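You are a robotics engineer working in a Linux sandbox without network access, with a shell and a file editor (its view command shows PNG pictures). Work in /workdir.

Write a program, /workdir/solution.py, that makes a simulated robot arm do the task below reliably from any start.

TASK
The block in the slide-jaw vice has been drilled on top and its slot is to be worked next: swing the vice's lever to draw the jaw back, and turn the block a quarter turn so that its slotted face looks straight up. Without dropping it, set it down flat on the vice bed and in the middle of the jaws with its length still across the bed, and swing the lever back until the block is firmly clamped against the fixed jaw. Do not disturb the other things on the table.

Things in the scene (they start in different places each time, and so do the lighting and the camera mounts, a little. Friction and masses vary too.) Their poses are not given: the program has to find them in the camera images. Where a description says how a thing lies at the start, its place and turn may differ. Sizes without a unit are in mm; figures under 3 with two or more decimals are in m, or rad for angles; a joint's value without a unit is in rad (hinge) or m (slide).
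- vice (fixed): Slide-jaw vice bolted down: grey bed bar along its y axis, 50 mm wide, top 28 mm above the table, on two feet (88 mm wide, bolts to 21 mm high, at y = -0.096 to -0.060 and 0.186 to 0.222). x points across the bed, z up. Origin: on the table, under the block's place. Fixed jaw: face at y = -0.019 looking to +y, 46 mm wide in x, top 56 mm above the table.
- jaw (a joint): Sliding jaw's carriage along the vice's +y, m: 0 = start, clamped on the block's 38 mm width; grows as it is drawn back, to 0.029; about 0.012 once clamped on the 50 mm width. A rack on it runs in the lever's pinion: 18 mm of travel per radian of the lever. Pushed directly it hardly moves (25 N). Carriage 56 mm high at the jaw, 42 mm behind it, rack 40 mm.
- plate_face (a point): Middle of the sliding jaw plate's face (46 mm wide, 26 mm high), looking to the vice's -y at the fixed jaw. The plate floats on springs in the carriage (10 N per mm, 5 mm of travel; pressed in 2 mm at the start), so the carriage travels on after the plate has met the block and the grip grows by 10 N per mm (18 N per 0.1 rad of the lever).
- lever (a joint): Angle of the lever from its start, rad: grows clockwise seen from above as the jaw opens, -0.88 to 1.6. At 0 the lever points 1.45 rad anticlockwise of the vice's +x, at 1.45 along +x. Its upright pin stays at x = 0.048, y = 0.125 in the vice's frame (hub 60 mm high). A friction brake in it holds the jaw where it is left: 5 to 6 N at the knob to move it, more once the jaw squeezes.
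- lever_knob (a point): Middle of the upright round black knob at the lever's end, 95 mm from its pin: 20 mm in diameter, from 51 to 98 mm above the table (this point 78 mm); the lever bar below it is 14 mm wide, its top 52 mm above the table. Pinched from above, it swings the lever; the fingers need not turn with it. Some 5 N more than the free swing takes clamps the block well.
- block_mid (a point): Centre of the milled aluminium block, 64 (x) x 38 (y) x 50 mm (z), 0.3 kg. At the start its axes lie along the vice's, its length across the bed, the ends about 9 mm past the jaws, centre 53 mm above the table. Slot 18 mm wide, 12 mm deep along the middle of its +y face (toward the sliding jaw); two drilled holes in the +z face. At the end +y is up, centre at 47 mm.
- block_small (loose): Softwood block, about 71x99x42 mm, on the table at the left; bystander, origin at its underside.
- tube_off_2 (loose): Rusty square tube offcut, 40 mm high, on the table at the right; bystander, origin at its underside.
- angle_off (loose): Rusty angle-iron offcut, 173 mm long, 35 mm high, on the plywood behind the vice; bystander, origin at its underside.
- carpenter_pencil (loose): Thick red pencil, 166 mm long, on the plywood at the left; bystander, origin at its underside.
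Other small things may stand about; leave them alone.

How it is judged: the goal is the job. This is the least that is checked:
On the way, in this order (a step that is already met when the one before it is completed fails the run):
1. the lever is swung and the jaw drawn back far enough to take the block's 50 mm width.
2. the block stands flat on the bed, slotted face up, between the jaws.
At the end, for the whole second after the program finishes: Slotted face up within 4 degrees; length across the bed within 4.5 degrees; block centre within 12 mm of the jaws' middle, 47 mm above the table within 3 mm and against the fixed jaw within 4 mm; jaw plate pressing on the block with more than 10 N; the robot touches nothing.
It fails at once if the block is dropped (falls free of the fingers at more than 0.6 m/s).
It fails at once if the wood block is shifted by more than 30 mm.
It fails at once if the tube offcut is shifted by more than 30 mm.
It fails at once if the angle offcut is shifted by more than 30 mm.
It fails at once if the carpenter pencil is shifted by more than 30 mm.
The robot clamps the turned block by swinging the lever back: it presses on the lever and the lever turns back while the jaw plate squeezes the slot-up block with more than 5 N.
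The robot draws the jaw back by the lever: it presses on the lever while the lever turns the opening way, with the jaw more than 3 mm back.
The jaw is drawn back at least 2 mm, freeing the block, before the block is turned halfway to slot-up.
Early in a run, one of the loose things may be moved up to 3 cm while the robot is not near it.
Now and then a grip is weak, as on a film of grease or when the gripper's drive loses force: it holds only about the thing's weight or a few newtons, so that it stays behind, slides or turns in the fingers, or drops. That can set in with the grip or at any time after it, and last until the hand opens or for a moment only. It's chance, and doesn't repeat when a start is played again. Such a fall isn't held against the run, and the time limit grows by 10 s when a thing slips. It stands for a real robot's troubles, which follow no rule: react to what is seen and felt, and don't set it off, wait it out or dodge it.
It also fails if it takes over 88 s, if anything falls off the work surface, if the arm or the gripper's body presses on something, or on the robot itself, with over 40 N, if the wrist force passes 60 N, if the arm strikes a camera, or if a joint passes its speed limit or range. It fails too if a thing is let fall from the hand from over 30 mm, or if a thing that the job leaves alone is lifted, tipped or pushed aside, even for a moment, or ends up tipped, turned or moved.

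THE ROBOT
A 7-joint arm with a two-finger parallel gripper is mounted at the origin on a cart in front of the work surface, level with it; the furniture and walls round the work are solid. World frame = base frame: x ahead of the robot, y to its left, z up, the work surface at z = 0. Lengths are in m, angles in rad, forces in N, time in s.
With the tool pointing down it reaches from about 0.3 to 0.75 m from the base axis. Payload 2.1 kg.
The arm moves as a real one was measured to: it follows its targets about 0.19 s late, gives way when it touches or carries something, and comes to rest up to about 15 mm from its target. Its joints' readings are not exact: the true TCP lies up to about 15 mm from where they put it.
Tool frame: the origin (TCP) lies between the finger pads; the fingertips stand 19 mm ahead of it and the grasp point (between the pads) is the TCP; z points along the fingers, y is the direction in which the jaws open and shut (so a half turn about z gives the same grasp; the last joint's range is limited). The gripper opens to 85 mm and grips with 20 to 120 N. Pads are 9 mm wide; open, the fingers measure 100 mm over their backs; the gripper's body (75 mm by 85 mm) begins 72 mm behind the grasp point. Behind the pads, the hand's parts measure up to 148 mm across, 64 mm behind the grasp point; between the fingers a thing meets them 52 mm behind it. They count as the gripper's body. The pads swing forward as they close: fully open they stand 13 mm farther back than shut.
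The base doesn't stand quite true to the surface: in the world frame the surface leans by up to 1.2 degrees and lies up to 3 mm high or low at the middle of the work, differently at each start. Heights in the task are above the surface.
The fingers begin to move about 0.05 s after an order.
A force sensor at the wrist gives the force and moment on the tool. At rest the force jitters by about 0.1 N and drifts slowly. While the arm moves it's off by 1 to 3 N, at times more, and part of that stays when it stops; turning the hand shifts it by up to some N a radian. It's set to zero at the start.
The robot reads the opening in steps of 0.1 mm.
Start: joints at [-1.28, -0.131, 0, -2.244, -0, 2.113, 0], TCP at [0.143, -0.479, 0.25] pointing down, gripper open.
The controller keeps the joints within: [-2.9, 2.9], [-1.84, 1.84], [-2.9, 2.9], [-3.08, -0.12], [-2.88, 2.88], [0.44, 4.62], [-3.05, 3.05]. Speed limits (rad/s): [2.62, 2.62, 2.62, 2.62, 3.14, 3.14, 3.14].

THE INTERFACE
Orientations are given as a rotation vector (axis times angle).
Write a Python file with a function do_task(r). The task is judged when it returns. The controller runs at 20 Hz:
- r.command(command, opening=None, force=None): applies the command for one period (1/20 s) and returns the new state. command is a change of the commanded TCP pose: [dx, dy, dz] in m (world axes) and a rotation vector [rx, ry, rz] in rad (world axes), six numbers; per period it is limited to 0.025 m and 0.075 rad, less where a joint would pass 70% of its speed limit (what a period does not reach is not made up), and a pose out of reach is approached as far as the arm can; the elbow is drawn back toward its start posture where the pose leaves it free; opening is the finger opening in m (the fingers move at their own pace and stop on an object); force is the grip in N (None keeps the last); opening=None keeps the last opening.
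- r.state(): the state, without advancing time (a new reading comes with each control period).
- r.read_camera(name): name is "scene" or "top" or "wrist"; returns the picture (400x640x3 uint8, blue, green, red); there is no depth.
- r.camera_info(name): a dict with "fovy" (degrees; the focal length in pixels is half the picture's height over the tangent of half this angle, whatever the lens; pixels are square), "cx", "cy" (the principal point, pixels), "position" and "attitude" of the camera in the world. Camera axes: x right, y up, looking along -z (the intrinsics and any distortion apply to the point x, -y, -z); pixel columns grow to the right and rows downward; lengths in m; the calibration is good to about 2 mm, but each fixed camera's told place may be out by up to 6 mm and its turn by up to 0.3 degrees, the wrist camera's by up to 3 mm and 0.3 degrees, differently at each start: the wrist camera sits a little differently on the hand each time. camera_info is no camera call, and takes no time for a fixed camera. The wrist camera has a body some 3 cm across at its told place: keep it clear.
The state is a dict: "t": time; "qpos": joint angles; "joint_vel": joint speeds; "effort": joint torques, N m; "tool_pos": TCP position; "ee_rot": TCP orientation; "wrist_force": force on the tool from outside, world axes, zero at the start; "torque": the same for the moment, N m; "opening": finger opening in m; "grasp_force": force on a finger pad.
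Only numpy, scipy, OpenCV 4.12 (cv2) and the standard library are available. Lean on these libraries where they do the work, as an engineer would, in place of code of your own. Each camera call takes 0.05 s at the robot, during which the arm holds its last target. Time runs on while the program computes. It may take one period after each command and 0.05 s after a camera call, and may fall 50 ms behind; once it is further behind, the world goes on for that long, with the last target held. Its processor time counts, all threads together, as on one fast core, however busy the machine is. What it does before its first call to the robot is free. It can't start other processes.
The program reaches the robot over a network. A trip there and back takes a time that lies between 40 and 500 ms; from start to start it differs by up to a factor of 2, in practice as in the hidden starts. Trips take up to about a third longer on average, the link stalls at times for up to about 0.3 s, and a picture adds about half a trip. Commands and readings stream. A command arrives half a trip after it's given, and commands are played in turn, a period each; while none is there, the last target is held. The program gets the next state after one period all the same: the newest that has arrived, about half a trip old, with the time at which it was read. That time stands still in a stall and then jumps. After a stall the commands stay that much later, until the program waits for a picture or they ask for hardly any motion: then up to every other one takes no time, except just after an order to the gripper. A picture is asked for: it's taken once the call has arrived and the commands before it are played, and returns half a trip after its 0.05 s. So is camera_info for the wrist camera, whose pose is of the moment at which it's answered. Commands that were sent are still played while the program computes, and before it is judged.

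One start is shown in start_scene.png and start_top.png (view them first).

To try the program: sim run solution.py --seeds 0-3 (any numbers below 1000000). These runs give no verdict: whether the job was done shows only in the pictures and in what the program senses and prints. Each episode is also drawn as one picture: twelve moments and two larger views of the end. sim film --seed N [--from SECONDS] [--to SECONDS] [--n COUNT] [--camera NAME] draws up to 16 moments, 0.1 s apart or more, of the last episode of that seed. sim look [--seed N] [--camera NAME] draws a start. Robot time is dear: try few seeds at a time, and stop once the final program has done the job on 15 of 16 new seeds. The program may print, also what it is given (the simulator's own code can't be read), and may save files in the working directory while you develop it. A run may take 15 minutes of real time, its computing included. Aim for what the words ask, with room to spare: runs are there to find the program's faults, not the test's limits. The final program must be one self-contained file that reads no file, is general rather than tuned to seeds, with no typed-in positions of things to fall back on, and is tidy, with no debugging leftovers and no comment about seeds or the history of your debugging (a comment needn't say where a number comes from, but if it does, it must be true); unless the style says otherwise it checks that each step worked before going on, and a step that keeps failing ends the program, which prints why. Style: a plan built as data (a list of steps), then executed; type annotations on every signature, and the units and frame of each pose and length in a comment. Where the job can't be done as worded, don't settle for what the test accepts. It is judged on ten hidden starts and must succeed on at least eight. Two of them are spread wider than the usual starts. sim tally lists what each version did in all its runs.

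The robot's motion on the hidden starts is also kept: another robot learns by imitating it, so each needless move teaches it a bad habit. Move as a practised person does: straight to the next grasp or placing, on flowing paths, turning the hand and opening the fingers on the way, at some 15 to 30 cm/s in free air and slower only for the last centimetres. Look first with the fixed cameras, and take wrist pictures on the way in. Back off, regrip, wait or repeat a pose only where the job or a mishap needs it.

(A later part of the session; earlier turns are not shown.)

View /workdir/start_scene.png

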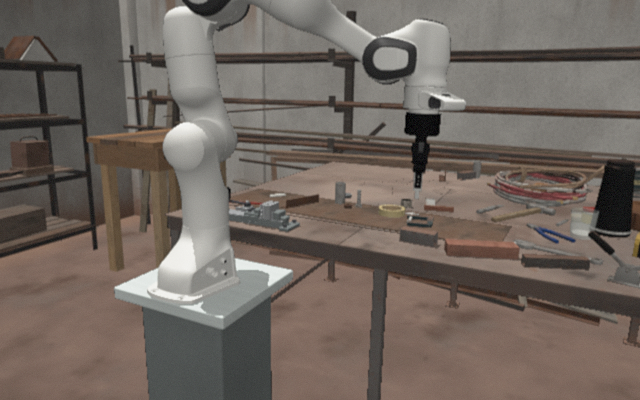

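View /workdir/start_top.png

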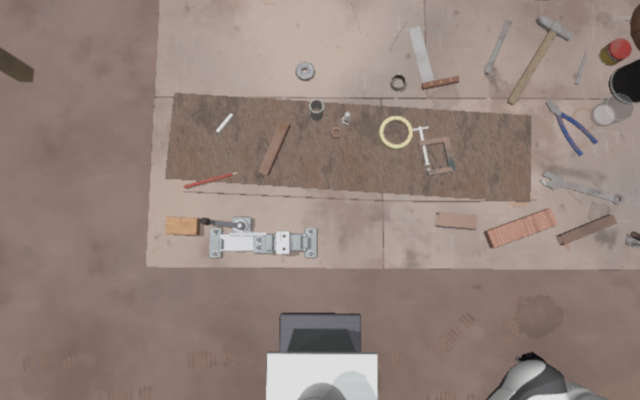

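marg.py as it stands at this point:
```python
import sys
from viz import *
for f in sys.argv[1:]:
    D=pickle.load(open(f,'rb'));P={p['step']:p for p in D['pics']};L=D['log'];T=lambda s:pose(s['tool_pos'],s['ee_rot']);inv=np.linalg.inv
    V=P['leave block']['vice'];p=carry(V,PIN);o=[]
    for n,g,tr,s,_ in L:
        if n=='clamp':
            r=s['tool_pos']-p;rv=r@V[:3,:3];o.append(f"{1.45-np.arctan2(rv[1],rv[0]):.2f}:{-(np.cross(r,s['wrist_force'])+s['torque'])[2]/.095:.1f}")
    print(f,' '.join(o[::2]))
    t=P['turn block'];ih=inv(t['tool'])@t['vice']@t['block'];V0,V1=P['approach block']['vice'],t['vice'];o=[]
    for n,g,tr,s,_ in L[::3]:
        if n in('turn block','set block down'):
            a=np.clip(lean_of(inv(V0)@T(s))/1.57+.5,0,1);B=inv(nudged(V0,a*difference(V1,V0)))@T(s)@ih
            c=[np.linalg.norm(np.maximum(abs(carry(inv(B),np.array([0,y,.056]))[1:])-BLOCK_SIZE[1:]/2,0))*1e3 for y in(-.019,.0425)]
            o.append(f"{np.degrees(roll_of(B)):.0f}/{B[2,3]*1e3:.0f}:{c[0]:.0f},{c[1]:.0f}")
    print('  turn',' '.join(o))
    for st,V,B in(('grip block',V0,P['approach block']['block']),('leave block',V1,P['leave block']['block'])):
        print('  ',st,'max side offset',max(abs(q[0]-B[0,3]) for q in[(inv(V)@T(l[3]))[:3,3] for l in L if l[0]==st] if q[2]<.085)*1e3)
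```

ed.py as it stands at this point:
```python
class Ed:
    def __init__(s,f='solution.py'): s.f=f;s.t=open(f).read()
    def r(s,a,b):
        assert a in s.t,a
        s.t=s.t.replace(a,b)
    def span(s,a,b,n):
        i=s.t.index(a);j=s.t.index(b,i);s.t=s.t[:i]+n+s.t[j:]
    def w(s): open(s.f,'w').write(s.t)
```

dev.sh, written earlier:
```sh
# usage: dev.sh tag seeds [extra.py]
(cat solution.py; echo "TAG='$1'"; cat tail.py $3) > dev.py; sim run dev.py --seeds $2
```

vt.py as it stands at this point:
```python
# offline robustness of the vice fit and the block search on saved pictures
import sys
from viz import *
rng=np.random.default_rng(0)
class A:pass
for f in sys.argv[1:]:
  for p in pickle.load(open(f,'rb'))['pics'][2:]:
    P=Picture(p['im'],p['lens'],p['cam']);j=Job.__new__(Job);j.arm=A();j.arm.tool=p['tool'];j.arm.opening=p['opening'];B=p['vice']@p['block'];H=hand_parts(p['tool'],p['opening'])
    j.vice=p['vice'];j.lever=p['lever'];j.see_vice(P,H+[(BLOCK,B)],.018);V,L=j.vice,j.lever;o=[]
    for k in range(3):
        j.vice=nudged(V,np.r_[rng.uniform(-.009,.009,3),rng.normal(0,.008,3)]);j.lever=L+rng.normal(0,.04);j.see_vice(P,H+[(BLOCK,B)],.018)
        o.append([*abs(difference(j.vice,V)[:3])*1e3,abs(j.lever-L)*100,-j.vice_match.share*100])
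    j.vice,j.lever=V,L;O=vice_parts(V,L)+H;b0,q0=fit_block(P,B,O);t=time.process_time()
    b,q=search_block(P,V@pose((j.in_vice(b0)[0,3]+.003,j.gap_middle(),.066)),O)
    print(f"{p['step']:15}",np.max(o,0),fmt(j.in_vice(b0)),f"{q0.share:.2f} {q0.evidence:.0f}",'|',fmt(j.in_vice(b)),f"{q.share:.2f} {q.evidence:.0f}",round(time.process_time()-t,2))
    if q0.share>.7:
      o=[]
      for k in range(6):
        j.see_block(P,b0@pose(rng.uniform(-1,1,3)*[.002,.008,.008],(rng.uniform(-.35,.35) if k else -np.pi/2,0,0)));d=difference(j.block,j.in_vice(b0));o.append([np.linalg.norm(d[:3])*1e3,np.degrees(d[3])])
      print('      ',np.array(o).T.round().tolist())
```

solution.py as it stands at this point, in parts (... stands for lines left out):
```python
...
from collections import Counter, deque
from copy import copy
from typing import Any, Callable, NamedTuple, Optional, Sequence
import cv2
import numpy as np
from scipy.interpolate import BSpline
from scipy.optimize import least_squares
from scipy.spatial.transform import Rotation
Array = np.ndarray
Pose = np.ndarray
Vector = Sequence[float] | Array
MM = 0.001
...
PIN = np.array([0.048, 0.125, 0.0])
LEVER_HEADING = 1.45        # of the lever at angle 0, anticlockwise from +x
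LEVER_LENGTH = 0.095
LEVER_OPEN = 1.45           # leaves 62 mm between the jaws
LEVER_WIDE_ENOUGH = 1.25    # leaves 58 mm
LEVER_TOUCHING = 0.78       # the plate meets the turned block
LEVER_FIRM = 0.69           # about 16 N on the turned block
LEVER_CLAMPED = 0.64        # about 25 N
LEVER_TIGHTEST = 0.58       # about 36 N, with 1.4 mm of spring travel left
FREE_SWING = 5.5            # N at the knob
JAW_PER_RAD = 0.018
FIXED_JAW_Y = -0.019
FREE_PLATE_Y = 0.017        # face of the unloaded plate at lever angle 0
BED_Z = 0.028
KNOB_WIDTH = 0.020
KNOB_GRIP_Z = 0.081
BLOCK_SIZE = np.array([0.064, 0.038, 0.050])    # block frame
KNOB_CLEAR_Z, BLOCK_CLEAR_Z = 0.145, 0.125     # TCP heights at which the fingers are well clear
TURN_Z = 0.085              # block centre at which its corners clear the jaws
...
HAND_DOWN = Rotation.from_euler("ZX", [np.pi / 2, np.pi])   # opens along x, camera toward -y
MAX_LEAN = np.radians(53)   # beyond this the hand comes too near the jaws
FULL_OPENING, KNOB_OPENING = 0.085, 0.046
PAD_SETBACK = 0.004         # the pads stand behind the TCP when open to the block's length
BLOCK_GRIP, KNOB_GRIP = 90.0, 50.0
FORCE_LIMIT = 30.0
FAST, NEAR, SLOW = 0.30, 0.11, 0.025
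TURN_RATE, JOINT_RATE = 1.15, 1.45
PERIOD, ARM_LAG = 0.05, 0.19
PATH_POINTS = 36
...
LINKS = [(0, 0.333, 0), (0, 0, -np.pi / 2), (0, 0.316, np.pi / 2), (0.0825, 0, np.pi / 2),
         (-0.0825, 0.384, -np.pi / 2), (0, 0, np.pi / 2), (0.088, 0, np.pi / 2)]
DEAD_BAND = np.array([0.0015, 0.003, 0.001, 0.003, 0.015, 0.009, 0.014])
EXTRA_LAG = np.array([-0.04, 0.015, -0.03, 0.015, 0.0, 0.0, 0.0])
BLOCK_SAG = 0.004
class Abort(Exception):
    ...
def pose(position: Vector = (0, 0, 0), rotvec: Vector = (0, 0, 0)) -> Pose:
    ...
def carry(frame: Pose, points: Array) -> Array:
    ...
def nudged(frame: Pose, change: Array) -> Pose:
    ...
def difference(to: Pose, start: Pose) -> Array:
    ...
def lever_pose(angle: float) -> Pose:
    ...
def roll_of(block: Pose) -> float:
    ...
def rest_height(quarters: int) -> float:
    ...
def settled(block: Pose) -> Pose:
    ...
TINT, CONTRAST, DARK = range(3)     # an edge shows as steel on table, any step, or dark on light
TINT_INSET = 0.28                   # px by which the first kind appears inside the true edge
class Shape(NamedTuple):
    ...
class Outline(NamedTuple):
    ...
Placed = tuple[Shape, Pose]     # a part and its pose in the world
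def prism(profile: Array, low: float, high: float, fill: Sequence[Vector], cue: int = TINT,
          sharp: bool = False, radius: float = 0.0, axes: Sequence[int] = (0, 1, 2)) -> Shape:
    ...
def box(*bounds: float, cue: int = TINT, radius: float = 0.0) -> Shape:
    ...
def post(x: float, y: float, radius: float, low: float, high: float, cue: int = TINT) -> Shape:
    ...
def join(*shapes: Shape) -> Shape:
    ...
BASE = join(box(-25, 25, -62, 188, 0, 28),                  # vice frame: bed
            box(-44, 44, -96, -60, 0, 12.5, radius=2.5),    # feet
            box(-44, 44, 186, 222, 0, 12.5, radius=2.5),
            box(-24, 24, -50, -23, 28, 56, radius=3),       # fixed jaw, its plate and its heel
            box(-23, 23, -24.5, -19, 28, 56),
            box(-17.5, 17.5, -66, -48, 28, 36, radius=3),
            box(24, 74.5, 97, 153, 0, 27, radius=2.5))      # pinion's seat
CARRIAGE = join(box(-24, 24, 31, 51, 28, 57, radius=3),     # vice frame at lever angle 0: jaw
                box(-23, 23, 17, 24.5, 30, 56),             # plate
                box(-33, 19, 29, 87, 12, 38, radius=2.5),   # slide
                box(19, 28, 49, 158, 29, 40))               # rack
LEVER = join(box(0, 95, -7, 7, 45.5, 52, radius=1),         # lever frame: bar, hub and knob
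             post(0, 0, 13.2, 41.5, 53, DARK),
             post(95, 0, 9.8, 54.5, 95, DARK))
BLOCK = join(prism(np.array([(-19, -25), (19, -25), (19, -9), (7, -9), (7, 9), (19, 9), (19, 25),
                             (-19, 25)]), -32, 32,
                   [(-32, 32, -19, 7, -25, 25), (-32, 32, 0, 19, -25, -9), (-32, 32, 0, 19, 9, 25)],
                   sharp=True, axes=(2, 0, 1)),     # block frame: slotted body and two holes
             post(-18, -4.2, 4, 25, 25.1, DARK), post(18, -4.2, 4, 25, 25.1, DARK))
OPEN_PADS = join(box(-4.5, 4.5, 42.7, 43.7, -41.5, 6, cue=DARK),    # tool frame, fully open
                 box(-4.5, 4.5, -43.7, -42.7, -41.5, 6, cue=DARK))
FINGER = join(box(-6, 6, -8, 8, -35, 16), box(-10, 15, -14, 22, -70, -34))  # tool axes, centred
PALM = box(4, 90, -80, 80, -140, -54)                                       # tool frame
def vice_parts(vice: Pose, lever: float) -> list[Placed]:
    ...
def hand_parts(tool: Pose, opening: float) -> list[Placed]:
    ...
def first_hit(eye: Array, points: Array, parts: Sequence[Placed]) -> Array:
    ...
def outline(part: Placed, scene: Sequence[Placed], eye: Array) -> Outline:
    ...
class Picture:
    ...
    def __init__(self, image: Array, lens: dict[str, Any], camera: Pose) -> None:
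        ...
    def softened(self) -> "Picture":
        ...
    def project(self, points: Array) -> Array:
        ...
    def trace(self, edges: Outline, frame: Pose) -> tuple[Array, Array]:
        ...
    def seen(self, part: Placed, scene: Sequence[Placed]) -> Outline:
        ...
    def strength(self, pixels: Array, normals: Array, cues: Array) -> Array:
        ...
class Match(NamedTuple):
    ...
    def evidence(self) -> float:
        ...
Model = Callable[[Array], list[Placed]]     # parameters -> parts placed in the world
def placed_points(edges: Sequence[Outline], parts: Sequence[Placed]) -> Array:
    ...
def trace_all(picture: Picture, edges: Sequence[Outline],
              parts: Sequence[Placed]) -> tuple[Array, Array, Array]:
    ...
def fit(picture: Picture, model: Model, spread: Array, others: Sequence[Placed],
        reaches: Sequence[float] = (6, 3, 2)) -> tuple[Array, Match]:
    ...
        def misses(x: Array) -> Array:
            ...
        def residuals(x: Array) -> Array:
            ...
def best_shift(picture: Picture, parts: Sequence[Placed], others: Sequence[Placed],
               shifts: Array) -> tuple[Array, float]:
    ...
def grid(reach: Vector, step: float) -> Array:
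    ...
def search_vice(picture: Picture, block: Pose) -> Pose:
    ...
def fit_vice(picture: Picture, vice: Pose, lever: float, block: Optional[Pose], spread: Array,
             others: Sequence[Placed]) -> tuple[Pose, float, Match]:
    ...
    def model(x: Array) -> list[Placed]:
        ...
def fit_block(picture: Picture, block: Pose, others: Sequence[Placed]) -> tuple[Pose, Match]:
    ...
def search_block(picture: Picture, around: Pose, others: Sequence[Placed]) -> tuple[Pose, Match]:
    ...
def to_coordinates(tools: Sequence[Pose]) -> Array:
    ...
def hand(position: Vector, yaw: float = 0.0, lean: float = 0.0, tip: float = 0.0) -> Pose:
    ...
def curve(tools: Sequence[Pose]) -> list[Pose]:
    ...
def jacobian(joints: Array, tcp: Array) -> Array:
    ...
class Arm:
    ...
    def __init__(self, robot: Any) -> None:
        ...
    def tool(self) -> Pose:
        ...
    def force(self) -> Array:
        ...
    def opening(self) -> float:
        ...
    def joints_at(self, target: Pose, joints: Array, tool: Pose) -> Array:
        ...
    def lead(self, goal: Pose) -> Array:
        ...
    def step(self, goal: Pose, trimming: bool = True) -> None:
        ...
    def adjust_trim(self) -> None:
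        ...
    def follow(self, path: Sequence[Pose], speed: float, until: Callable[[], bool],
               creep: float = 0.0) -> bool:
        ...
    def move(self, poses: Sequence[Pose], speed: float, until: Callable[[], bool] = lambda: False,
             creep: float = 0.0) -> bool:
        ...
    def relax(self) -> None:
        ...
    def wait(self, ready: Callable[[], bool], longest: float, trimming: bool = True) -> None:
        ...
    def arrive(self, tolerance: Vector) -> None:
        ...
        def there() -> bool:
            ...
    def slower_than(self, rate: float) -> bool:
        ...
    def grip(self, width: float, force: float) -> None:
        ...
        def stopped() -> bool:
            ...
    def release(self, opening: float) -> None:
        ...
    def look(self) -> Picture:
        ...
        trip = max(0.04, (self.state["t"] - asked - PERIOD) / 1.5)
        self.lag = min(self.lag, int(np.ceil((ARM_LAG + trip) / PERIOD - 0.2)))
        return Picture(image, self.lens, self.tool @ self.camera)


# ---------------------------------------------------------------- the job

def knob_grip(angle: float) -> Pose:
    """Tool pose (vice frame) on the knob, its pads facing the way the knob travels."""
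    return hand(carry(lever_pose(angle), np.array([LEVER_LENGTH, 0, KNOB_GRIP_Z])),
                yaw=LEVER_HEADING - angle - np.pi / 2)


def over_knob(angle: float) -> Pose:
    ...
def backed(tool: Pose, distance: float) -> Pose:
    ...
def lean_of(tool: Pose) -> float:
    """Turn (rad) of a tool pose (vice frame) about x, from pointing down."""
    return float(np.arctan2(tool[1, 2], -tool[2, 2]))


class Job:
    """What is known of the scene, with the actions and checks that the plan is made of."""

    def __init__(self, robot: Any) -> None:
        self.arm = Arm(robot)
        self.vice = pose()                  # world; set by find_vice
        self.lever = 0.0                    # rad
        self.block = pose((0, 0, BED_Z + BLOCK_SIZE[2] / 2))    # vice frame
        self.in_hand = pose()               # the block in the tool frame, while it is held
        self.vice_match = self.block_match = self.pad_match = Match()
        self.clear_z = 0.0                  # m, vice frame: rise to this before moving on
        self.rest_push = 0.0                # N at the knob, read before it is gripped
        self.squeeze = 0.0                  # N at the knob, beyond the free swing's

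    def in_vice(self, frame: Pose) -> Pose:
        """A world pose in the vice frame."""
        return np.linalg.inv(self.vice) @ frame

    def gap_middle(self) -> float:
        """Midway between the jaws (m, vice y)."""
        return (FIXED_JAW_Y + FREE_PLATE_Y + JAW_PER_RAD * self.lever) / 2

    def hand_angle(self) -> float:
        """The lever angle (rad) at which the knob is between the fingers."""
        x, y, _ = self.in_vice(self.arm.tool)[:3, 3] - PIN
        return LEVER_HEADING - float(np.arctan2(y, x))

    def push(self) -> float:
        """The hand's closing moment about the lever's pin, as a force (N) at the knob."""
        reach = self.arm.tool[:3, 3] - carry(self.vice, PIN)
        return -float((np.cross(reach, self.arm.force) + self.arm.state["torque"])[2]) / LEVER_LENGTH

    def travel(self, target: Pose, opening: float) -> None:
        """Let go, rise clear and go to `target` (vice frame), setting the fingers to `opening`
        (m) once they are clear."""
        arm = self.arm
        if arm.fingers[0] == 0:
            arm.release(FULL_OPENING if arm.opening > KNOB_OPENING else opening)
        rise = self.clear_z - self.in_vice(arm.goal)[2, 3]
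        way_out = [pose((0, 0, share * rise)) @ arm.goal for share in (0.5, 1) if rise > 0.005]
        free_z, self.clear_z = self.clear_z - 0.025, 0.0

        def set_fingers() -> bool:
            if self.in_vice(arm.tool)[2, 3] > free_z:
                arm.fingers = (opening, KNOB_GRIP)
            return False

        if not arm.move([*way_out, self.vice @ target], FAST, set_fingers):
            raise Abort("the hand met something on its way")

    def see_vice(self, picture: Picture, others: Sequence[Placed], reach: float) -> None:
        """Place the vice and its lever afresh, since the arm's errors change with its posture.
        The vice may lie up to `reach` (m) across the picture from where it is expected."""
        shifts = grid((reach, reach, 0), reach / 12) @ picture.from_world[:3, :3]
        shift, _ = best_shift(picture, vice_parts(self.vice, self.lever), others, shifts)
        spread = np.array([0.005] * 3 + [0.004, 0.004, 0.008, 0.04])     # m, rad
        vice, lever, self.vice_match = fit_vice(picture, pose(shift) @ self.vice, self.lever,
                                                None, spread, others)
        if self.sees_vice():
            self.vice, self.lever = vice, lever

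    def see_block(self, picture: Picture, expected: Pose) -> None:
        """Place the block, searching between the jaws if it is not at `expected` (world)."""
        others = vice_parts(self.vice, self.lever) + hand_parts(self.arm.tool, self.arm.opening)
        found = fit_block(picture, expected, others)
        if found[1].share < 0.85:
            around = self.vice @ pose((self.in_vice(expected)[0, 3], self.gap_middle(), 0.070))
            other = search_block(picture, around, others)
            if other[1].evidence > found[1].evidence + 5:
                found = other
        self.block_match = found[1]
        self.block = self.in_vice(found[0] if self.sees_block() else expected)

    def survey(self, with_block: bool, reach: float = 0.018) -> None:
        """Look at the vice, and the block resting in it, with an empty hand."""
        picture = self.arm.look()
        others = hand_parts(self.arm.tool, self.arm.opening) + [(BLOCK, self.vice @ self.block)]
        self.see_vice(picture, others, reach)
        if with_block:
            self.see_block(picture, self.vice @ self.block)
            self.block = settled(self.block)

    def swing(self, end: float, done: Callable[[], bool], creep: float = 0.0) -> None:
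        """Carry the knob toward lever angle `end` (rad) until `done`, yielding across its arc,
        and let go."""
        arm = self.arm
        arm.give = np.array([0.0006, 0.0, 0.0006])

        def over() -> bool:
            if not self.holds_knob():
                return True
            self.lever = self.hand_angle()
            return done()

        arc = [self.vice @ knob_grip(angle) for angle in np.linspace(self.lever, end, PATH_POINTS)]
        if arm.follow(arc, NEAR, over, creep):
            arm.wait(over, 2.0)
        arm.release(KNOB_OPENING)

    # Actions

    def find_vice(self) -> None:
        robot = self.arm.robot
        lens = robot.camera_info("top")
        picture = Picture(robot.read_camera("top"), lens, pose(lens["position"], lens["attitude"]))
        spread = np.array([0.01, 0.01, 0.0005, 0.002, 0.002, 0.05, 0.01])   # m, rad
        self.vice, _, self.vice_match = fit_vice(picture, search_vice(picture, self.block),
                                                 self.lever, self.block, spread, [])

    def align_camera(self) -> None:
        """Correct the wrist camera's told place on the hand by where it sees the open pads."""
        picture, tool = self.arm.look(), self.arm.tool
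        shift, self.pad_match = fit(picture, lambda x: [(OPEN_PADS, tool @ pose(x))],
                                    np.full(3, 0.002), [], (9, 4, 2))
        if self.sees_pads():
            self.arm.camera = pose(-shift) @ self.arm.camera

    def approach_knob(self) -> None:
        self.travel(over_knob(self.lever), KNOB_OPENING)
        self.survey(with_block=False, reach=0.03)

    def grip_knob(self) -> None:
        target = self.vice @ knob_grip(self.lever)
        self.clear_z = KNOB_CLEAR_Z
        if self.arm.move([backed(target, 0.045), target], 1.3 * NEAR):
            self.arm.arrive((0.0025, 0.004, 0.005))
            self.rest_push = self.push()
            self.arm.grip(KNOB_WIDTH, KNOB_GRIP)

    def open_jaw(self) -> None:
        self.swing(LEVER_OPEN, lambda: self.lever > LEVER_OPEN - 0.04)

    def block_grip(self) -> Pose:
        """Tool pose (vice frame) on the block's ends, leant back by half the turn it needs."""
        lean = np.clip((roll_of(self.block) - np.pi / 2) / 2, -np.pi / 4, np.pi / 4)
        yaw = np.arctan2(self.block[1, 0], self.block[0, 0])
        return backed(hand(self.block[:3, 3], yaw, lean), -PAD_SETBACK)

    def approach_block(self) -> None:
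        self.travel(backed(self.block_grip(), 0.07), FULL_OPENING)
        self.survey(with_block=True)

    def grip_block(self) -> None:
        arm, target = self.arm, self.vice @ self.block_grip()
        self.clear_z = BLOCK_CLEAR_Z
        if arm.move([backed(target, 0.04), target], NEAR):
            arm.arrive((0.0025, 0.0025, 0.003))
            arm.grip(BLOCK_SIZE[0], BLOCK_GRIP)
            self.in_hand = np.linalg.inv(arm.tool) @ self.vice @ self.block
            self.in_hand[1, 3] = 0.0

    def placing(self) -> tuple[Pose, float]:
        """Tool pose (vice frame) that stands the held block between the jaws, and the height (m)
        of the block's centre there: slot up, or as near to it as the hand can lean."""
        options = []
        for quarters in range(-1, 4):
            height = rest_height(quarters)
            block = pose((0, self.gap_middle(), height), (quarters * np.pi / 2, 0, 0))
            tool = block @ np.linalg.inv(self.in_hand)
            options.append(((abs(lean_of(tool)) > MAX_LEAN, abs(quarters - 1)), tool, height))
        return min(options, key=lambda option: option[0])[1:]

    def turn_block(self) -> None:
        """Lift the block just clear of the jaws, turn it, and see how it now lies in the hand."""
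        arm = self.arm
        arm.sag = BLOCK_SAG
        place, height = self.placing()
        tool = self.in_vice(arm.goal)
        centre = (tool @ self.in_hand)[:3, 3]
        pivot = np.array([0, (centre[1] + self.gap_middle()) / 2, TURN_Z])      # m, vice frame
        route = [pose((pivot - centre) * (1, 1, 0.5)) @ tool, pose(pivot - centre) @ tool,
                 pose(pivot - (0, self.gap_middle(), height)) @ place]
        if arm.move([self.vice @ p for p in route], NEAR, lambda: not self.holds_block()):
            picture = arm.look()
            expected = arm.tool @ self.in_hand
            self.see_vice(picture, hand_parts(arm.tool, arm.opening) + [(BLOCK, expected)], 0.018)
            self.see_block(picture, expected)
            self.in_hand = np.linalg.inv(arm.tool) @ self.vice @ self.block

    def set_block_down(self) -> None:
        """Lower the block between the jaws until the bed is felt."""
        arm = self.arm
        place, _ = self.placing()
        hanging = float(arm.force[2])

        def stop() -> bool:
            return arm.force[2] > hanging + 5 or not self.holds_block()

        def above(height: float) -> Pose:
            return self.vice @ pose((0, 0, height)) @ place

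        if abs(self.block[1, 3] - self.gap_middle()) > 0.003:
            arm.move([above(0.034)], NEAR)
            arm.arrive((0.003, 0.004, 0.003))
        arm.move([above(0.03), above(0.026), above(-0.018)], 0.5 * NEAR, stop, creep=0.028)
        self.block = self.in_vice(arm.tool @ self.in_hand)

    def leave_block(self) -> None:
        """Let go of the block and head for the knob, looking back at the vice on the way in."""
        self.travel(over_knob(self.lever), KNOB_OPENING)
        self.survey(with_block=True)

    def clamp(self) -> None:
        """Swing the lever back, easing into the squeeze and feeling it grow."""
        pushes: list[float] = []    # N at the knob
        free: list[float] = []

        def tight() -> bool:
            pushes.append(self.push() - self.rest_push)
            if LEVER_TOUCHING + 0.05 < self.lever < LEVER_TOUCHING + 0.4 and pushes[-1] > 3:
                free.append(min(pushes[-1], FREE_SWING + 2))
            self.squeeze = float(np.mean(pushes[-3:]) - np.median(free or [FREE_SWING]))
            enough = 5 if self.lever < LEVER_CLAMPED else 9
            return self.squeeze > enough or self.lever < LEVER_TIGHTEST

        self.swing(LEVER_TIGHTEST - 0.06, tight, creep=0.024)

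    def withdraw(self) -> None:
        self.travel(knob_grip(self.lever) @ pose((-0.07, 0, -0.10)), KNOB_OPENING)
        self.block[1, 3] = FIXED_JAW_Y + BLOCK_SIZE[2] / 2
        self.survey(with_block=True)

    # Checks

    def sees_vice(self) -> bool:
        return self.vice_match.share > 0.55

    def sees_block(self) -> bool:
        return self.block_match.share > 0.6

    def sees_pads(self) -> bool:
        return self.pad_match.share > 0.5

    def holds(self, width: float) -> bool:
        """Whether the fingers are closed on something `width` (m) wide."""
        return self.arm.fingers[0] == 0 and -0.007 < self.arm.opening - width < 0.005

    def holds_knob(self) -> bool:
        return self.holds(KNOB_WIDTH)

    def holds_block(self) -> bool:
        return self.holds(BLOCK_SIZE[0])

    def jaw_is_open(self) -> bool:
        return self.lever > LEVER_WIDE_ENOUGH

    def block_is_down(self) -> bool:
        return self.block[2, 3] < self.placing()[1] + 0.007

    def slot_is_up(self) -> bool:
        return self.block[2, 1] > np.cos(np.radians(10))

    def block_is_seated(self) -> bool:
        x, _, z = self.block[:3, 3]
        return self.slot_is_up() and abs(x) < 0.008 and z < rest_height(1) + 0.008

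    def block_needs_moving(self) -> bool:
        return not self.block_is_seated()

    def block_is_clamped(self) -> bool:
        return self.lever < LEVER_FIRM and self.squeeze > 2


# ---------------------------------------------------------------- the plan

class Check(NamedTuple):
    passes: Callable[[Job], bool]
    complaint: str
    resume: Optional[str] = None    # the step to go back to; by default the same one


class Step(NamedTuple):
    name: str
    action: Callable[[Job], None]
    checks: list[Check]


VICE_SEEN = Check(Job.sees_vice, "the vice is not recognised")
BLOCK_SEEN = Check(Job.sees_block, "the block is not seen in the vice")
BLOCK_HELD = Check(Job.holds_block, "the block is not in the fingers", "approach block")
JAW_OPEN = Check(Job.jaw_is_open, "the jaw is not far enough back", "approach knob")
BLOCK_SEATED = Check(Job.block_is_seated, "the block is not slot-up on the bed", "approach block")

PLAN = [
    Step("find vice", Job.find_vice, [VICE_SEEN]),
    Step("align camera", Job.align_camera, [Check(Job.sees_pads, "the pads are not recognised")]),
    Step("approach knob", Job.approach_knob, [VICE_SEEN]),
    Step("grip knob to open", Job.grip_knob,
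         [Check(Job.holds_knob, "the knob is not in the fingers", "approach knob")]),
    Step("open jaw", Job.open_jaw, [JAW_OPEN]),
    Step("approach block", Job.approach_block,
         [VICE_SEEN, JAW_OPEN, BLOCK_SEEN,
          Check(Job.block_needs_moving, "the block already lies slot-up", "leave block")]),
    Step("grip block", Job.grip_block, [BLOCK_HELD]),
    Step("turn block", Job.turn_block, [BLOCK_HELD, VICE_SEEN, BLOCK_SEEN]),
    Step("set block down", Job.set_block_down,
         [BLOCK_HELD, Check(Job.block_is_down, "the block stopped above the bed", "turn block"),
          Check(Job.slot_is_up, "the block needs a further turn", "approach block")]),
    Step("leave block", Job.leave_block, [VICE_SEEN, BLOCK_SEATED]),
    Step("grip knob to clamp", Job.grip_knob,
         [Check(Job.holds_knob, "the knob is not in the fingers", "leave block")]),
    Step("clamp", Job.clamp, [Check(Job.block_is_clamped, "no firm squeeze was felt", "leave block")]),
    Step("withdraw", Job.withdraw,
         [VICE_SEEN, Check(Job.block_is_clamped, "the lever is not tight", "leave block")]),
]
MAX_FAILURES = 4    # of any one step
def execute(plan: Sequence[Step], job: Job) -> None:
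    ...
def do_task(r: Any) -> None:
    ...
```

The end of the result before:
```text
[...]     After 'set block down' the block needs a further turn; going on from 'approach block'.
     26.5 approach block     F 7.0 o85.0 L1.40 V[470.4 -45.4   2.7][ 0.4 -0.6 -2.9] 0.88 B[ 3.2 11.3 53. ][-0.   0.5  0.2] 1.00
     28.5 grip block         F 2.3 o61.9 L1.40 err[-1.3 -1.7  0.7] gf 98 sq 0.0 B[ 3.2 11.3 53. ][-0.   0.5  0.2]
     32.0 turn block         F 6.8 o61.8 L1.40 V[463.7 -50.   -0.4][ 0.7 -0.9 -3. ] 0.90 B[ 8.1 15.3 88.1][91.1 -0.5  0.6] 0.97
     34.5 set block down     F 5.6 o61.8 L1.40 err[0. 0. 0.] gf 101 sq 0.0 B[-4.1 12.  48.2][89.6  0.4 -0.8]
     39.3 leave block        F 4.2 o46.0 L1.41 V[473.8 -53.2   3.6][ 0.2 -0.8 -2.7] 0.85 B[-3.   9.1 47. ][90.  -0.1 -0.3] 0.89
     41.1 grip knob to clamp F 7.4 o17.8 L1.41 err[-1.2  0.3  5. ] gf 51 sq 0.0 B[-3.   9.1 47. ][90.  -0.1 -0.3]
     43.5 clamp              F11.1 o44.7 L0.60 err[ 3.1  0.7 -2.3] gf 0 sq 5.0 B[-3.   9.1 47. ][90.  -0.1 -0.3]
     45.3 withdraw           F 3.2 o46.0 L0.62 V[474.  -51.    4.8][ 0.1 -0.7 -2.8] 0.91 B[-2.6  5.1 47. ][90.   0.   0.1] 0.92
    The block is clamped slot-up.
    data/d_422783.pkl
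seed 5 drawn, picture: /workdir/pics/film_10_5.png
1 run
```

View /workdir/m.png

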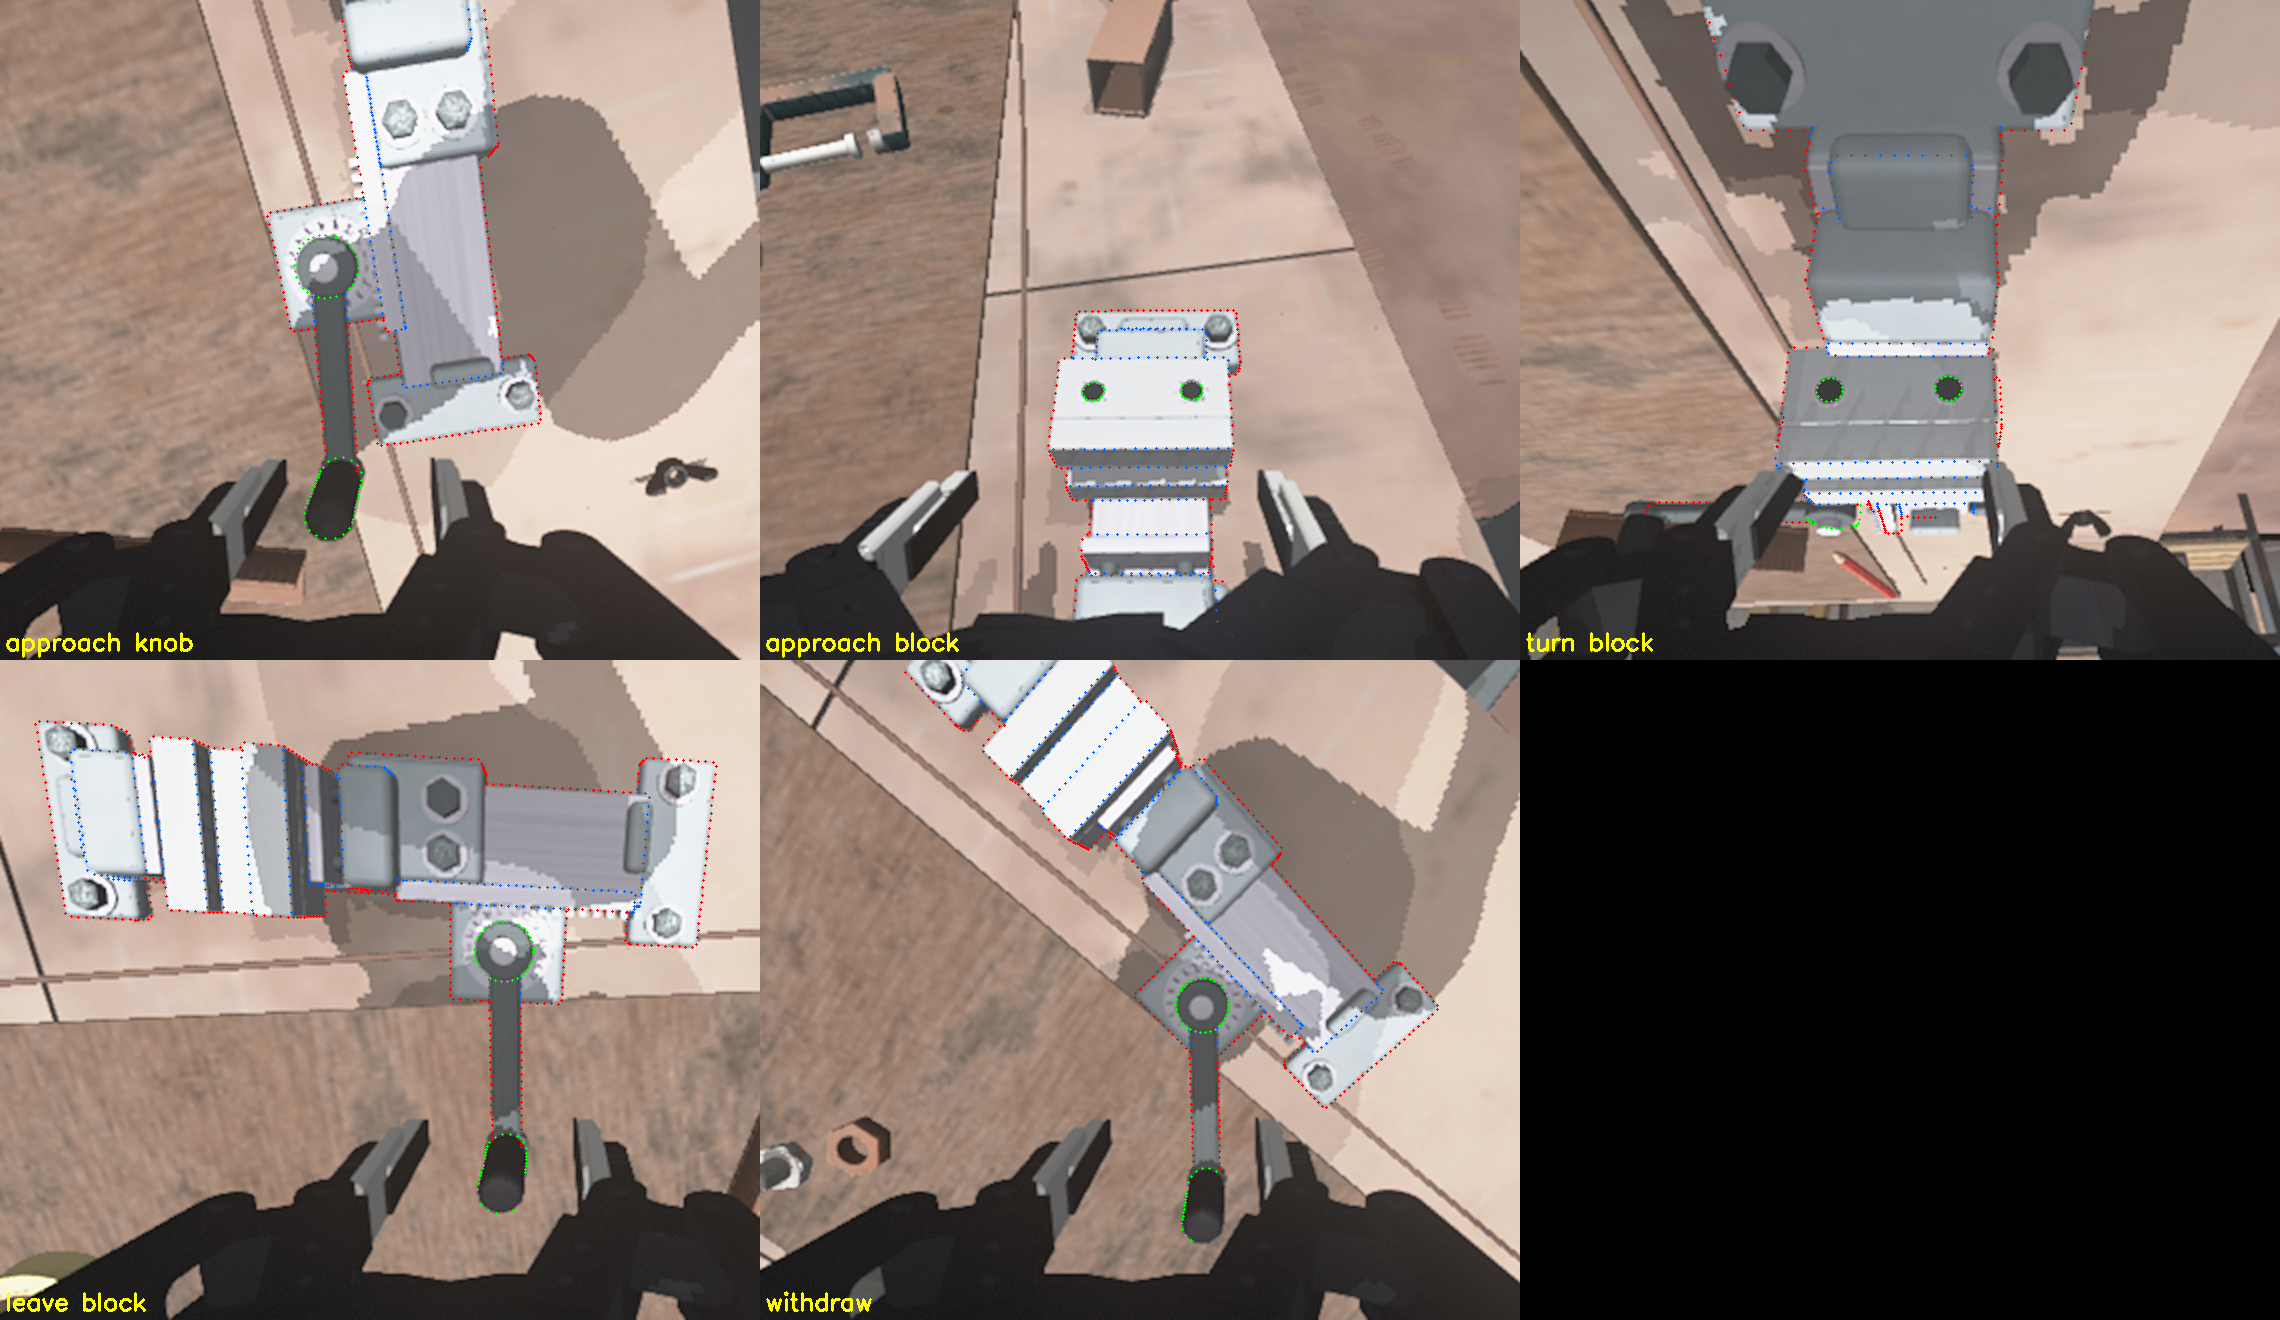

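```bash
cd /workdir; python3 marg.py data/d_463960.pkl | tail -2; python3 - <<'E'
from ed import Ed
e=Ed()
e.span('        if arm.move([self.vice @ p for p in route]','    def leave_block','''        gripped = arm.opening

        def slipping() -> bool:
            snagged = np.linalg.norm(arm.force - arm.rest_force) > 13
            return bool(snagged or abs(arm.opening - gripped) > 0.0015)

        arm.move([self.vice @ p for p in route], NEAR, slipping)
        picture = arm.look()
        expected = arm.tool @ self.in_hand
        self.see_vice(picture, hand_parts(arm.tool, arm.opening) + [(BLOCK, expected)], 0.018)
        self.see_block(picture, expected)
        self.in_hand = np.linalg.inv(arm.tool) @ self.vice @ self.block

    def set_block_down(self) -> None:
        """Lower the block between the jaws until the bed is felt. A block that a slip has left
        far from its turn is lowered as it hangs, to be gripped afresh."""
        arm = self.arm
        tool, centre = self.in_vice(arm.tool), self.block[:3, 3]
        place, height = self.placing()
        if np.linalg.norm(difference(place, tool)[3:]) > 0.3:
            place = pose((0, self.gap_middle(), height) - centre) @ tool

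        def above(lift: float) -> Pose:
            """Tool pose (world) `lift` (m) over the place, but no higher than at the outset."""
            return self.vice @ pose((0, 0, min(lift, centre[2] - height))) @ place

        if abs(centre[1] - self.gap_middle()) > 0.003:
            arm.move([above(0.036)], NEAR)
            arm.arrive((0.003, 0.005, 0.003))
        hanging = float(arm.force[2])

        def landed() -> bool:
            self.block = self.in_vice(arm.tool @ self.in_hand)
            sunk = self.block[2, 3] < height - 0.007    # the fingers slide on down its ends
            return bool(arm.force[2] > hanging + 5 or sunk or not self.holds_block())

        arm.move([above(0.03), above(0.026), above(-0.018)], 0.5 * NEAR, landed, creep=0.028)

''')
e.r('''         [BLOCK_HELD, Check(Job.block_is_down, "the block stopped above the bed", "turn block"),
          Check(Job.slot_is_up, "the block needs a further turn", "approach block")]),''','''         [BLOCK_HELD, Check(Job.slot_is_up, "the block needs a further turn", "approach block"),
          Check(Job.block_is_down, "the block stopped above the bed", "turn block")]),''')
e.r('[BLOCK_HELD, VICE_SEEN, BLOCK_SEEN]','[BLOCK_HELD, VICE_SEEN]')
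e.span('        if found[1].share < 0.85','        self.block_match = found','''        middle = self.vice @ pose((self.in_vice(expected)[0, 3], self.gap_middle(), 0.070))
        for across, yaw, enough in BLOCK_SEARCHES:
            if found[1].share > enough and found[1].evidence > 15:
                break
            other = search_block(picture, middle @ pose((across, 0, 0), (0, 0, yaw)), others)
            if other[1].evidence > found[1].evidence + 5:
                found = other
''')
e.r('''def knob_grip(''','''# Where to search for a block that has moved: offset across the bed (m, vice frame), turn about z
# (rad), and the share of its edges already found that makes the search needless.
BLOCK_SEARCHES = [(0, 0, 0.85), (0.009, 0, 0.78), (-0.009, 0, 0.78), (0, 0.18, 0.75), (0, -0.18, 0.75)]


def knob_grip(''')
e.w()
e=Ed('vt.py');e.r('[.002,.008,.008],(rng.uniform(-.35,.35) if k else -np.pi/2,0,0)','[.011,.012,.012],(rng.uniform(-.8,.8) if k else -np.pi/2,0,0)');e.w()
E
OMP_NUM_THREADS=1 python3 vt.py data/d_422783.pkl data/c_435688.pkl data/c_419321.pkl | cut -c1-150
for a in "6 turn_block 1 22 0.066" "7 turn_block 27 14 0.068"; do set -- $a; (echo "STEP='$2'.replace('_',' ');AT=$3;LEN=$4;OPEN=$5"; cat inj.py) > x.py; sh dev.sh e $1 x.py; done
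```

```text
   grip block max side offset 4.6346215580918
   leave block max side offset 3.7638894442503235
approach knob   [  0.3   0.1   0.5   0.4 -90.2] [-0.2  0.1 53.2] [-0.1  0.1 -0.2] 0.00 -0 | [ 2.8 -1.1 66. ] [-0.  0.  0.] 0.00 -0 0.18
approach block  [  0.3   0.9   1.4   3.4 -82.9] [-3.3 -0.7 54. ] [ 0.1  0.2 -0. ] 0.98 56 | [-3.3 -0.7 54.3] [-0.4  0.1  0. ] 1.00 57 0.43
       [[0.0, 1.0, 0.0, 1.0, 1.0, 1.0], [0.0, 1.0, 0.0, 1.0, 0.0, -0.0]]
turn block      [  0.8   0.3   0.4   4.1 -89. ] [ 7.2 13.6 62.5] [39.  -0.3 -0. ] 0.90 30 | [ 7.3 14.  62.5] [39.6 -0.4 -0.3] 0.91 31 0.38
       [[1.0, 2.0, 2.0, 2.0, 2.0, 1.0], [0.0, 0.0, -0.0, -1.0, -1.0, 0.0]]
turn block      [  0.3   0.1   0.6   3.8 -85.1] [-5.7 38.3 79.2] [ 6.1 -0.2  0.2] 0.98 41 | [-5.7 38.4 78.3] [ 5.5 -0.2  0.1] 0.99 41 0.47
       [[6.0, 0.0, 0.0, 0.0, 1.0, 1.0], [-94.0, -0.0, -0.0, 0.0, -0.0, -1.0]]
approach block  [  0.3   0.5   0.8   3.4 -87.2] [ 3.1 11.1 54.2] [-0.   0.6  0.1] 1.00 58 | [ 3.2 11.  54.2] [-0.1  0.5  0.2] 1.00 58 0.48
       [[1.0, 0.0, 1.0, 1.0, 1.0, 0.0], [-0.0, -0.0, -0.0, 1.0, -0.0, -0.0]]
turn block      [  0.2   0.2   0.1   0.7 -88.5] [ 8.2 15.4 88. ] [91.  -0.3  0.5] 0.97 43 | [ 8.2 15.4 88. ] [91.  -0.4  0.4] 0.97 43 0.43
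       [[0.0, 1.0, 0.0, 0.0, 2.0, 1.0], [-0.0, 0.0, -0.0, -0.0, -1.0, -0.0]]
leave block     [  0.1   0.    0.    0.2 -88.9] [-2.9  8.8 47.3] [89.2 -0.2  0. ] 0.89 41 | [-2.9  8.7 47.3] [88.6 -0.1  0.1] 0.90 43 0.56
       [[0.0, 0.0, 1.0, 3.0, 0.0, 3.0], [-1.0, -1.0, -1.0, 0.0, -1.0, 0.0]]
withdraw        [  0.2   0.1   0.7   0.4 -90.2] [-2.6  5.1 46.5] [89.7  0.   0.3] 0.92 33 | [-2.6  5.1 46.8] [89.   0.   0.1] 0.92 33 0.42
       [[0.0, 0.0, 2.0, 1.0, 0.0, 0.0], [-1.0, -1.0, -1.0, -1.0, -1.0, -1.0]]
approach knob   [  0.6   0.3   1.6   1.  -87. ] [-3.3 -1.2 52.5] [ 0.4  0.3 -0.4] 1.00 6 | [-3.5 -5.4 42.2] [78.2 -0.3 -0. ] 1.00 10 0.23
       [[5.0, 8.0, 8.0, 15.0, 9.0, 37.0], [49.0, 76.0, 78.0, -60.0, 13.0, 147.0]]
approach block  [  0.2   0.9   1.5   4.3 -83.9] [-2.8 -0.2 52.3] [-0.1 -0.6  0. ] 0.98 51 | [-2.9 -0.2 52.2] [-0.1 -0.5 -0. ] 0.98 51 0.46
       [[1.0, 0.0, 0.0, 0.0, 1.0, 0.0], [-1.0, 0.0, 0.0, 0.0, 0.0, -0.0]]
turn block      [  0.3   0.3   0.2   1.7 -87.6] [ 6.8 19.4 95.3] [90.5  1.2  0.7] 0.97 40 | [ 7.2 17.1 89.7] [-68.3   0.3   0.4] 0.69 9 0.42
       [[0.0, 0.0, 0.0, 0.0, 0.0, 0.0], [0.0, 0.0, 0.0, -0.0, 0.0, 0.0]]
leave block     [  0.2   0.    0.    0.3 -87.2] [-1.  11.  48.2] [90.3 -1.   0.2] 0.96 45 | [-1.1 10.8 47.9] [89.9 -1.   0.5] 0.96 51 0.48
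       [[0.0, 0.0, 2.0, 0.0, 0.0, 0.0], [0.0, 0.0, 0.0, 0.0, 0.0, 0.0]]
withdraw        [  0.2   0.1   0.9   0.5 -89.2] [-0.8  5.5 47.1] [90.9 -0.7  0.7] 0.94 39 | [-0.8  5.4 46.8] [90.9 -0.5  0.5] 0.94 39 0.39
       [[0.0, 1.0, 0.0, 0.0, 0.0, 0.0], [0.0, 0.0, 0.0, -0.0, -1.0, 0.0]]
approach knob   [  0.2   0.1   0.3   0.4 -89.8] [-0.2 -0.  52.3] [ 0.2  0.3 -0.1] 0.00 -0 | [ 2.8 -1.1 66. ] [-0.  0. -0.] 0.00 -0 0.17
approach block  [  0.2   0.5   0.6   2.3 -83.5] [ 1.2 -0.  52.4] [ 0.1  0.1 -0.5] 0.98 51 | [ 1.3 -0.1 52.5] [-0.3  0.  -0.4] 0.99 52 0.46
       [[0.0, 0.0, 0.0, 0.0, 1.0, 0.0], [-1.0, -0.0, -0.0, -1.0, -0.0, -1.0]]
turn block      [  0.2   0.6   0.5   0.3 -88.6] [ 5.  20.  93.8] [91.2  1.1 -0.4] 0.99 43 | [ 5.  20.5 87.7] [-66.9   0.2   0.5] 0.70 10 0.43
       [[0.0, 0.0, 0.0, 1.0, 0.0, 0.0], [0.0, -0.0, 0.0, 0.0, 0.0, -0.0]]
leave block     [  0.1   0.    0.1   0.3 -88.5] [-1.6 10.9 47.7] [89.6 -0.9  0.5] 0.94 43 | [-1.8 10.6 47.4] [89.1 -0.9  0.9] 0.95 49 0.44
       [[0.0, 0.0, 1.0, 1.0, 0.0, 2.0], [-0.0, -0.0, -1.0, 0.0, 0.0, -0.0]]
withdraw        [  0.2   0.    1.    0.2 -91.4] [-1.4  5.8 47.1] [89.9 -0.7  0.7] 0.94 38 | [-1.5  5.7 46.8] [89.8 -0.6  0.5] 0.94 38 0.41
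       [[0.0, 1.0, 2.0, 0.0, 1.0, 0.0], [-1.0, 1.0, -1.0, -1.0, -0.0, -1.0]]
seed 6: ran (39.73 s, 1.15 s of it while the program computed)
  peaks (forces smoothed over 0.04 s; joint_speed as a share of its limit): {'wrist_N': 12.49, 'joint_speed': 0.49}
  printed:
      0.0 find vice          F 0.0 o85.4 L0.00 V[478.4 -97.5   0.2][ 0.   0.1 -2.2] 0.89 B[ 0.  0. 53.][0. 0. 0.] 0.00
      0.4 align camera       F 0.1 o85.0 L0.00 [ -69.3  -16.5 -152.1] d[0.6 1.5 0.4] 0.97 lag 5
      4.9 approach knob      F 3.9 o46.0 L-0.01 V[ 492.1 -102.5    9.9][-0.1 -0.  -0.7] 0.92 B[ 0.  0. 53.][0. 0. 0.] 0.00
      6.8 grip knob to open  F 6.3 o17.9 L-0.01 err[ 0.2 -0.4  3.8] gf 52 sq 0.0 B[ 0.  0. 53.][0. 0. 0.]
      8.8 open jaw           F 8.9 o44.7 L1.41 err[ 0.4 -0.4 -1.4] gf 0 sq 0.0 B[ 0.  0. 53.][0. 0. 0.]
     12.1 approach block     F 3.3 o85.0 L1.41 V[484.6 -96.5   9.5][-0.1  0.  -0.6] 0.82 B[ 4.6  0.2 53. ][-0.   0.9  0. ] 1.00
     14.4 grip block         F 6.4 o62.0 L1.41 err[-0.7 -2.   2.3] gf 101 sq 0.0 B[ 4.6  0.2 53. ][-0.   0.9  0. ]
     15.2 turn block         F 3.2 o66.0 L1.41 V[485.3 -94.4  11.4][-0.2  0.1 -0.3] 0.94 B[ 7.3  1.4 54. ][0.1 0.8 0.4] 0.98
     17.4 set block down     F 6.7 o61.6 L1.41 err[0. 0. 0.] gf 99 sq 0.0 B[ 2.4 11.  52.4][-0.   0.7  0.4]
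    After 'set block down' the block needs a further turn; going on from 'approach block'.
     19.6 approach block     F11.4 o85.0 L1.36 V[486.  -94.8  11.5][-0.2  0.1 -0.8] 0.81 B[ 3.3  6.3 53. ][-0.   1.2  4.7] 1.00
     21.7 grip block         F 4.7 o61.9 L1.36 err[ 0.4 -2.   1.2] gf 99 sq 0.0 B[ 3.3  6.3 53. ][-0.   1.2  4.7]
     25.2 turn block         F 7.3 o61.8 L1.38 V[ 479.2 -104.6    5.8][-0.  -0.2 -1.6] 0.90 B[11.1 21.8 90.2][90.8 -0.5  1.6] 0.98
     27.7 set block down     F 8.4 o61.8 L1.38 err[0. 0. 0.] gf 101 sq 0.0 B[-0.3 13.2 48.2][90.1 -0.4 -0.7]
     32.3 leave block        F 3.7 o46.0 L1.40 V[ 489.5 -106.7   11.3][-0.7 -0.  -0.8] 0.84 B[ 0.8 10.6 47. ][90.  -0.9 -0.8] 0.94
     34.2 grip knob to clamp F 7.2 o17.9 L1.40 err[-1.6  0.2  2.9] gf 51 sq 0.0 B[ 0.8 10.6 47. ][90.  -0.9 -0.8]
     36.5 clamp              F 7.1 o38.8 L0.61 err[ 2.3  0.9 -2. ] gf 0 sq 5.0 B[ 0.8 10.6 47. ][90.  -0.9 -0.8]
     38.3 withdraw           F 2.7 o46.0 L0.61 V[ 490.  -104.3   12.4][-0.8 -0.  -0.8] 0.90 B[ 1.1  5.4 47. ][90.   0.  -0.2] 0.96
    The block is clamped slot-up.
    data/e_450047.pkl
seed 6 drawn, picture: /workdir/pics/film_11_6.png
1 run
seed 7: ran (38.0 s, 1.2 s of it while the program computed)
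  peaks (forces smoothed over 0.04 s; joint_speed as a share of its limit): {'wrist_N': 11.42, 'joint_speed': 0.48}
  printed:
      0.0 find vice          F 0.0 o85.4 L0.00 V[ 463.8 -103.6    0.1][ 0.  -0.  -5.8] 0.92 B[ 0.  0. 53.][0. 0. 0.] 0.00
      0.4 align camera       F 0.1 o85.0 L0.00 [ -69.2  -18.1 -153.2] d[ 0.6 -0.2 -0.7] 0.96 lag 5
      4.8 approach knob      F 3.6 o46.0 L-0.02 V[ 478.4 -111.4    5.6][ 0.1 -0.2 -3.7] 0.92 B[ 0.  0. 53.][0. 0. 0.] 0.00
      6.7 grip knob to open  F 7.3 o18.2 L-0.02 err[-0.  -1.6  2.6] gf 51 sq 0.0 B[ 0.  0. 53.][0. 0. 0.]
      8.8 open jaw           F 7.5 o44.0 L1.42 err[ 0.5 -0.2 -1.3] gf 0 sq 0.0 B[ 0.  0. 53.][0. 0. 0.]
     12.0 approach block     F 2.6 o85.0 L1.40 V[ 471.5 -105.5    2.9][ 0.2 -0.3 -3.8] 0.79 B[-1.4 -0.7 53. ][ 0.   0.1 -0.2] 0.97
     14.1 grip block         F 2.8 o62.0 L1.40 err[ 0.3 -0.1  4. ] gf 100 sq 0.0 B[-1.4 -0.7 53. ][ 0.   0.1 -0.2]
     16.6 turn block         F10.1 o58.0 L1.40 V[ 469.9 -109.2    4.9][ 0.5 -0.5 -3.3] 0.78 B[ 9.6  6.1 59.3][51.3 -1.4 -1. ] 0.95
     18.8 set block down     F10.4 o58.0 L1.40 err[0. 0. 0.] gf 97 sq 0.0 B[ 0.7  8.8 58.4][51.4 -1.7 -0.7]
    After 'set block down' the block needs a further turn; going on from 'approach block'.
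     20.9 approach block     F12.3 o85.0 L1.41 V[ 470.7 -108.9    5.7][ 0.6 -0.7 -3.6] 0.86 B[-0.3  9.2 57.5][55.1 -0.4  0.4] 0.98
     22.6 grip block         F 5.3 o61.0 L1.41 err[ 0.8 -1.3  3.4] gf 100 sq 0.0 B[-0.3  9.2 57.5][55.1 -0.4  0.4]
     24.7 turn block         F 4.4 o61.0 L1.41 V[ 468.6 -111.9    2.7][ 0.6 -0.9 -3.8] 0.85 B[ 2.  19.7 87.1][89.3  0.6  0.6] 0.95
     26.8 set block down     F11.9 o61.0 L1.41 err[0. 0. 0.] gf 101 sq 0.0 B[ 0.3 11.8 47.3][90.   0.   0.1]
     30.4 leave block        F 3.0 o46.0 L1.39 V[ 476.4 -114.7    5. ][ 0.2 -0.9 -3.8] 0.83 B[ 1.9  9.4 47. ][90.  -0.3  0.3] 0.91
     32.3 grip knob to clamp F 5.1 o17.6 L1.39 err[-1.8 -0.2  2.3] gf 51 sq 0.0 B[ 1.9  9.4 47. ][90.  -0.3  0.3]
     34.7 clamp              F 6.6 o43.6 L0.60 err[ 1.9  0.5 -1.7] gf 0 sq 5.2 B[ 1.9  9.4 47. ][90.  -0.3  0.3]
     36.6 withdraw           F 3.0 o46.0 L0.61 V[ 476.5 -113.4    5.6][ 0.2 -1.  -3.8] 0.88 B[ 2.   5.4 47. ][90.  -0.1  0.6] 0.94
    The block is clamped slot-up.
    data/e_434131.pkl
seed 7 drawn, picture: /workdir/pics/film_12_7.png
1 run
```

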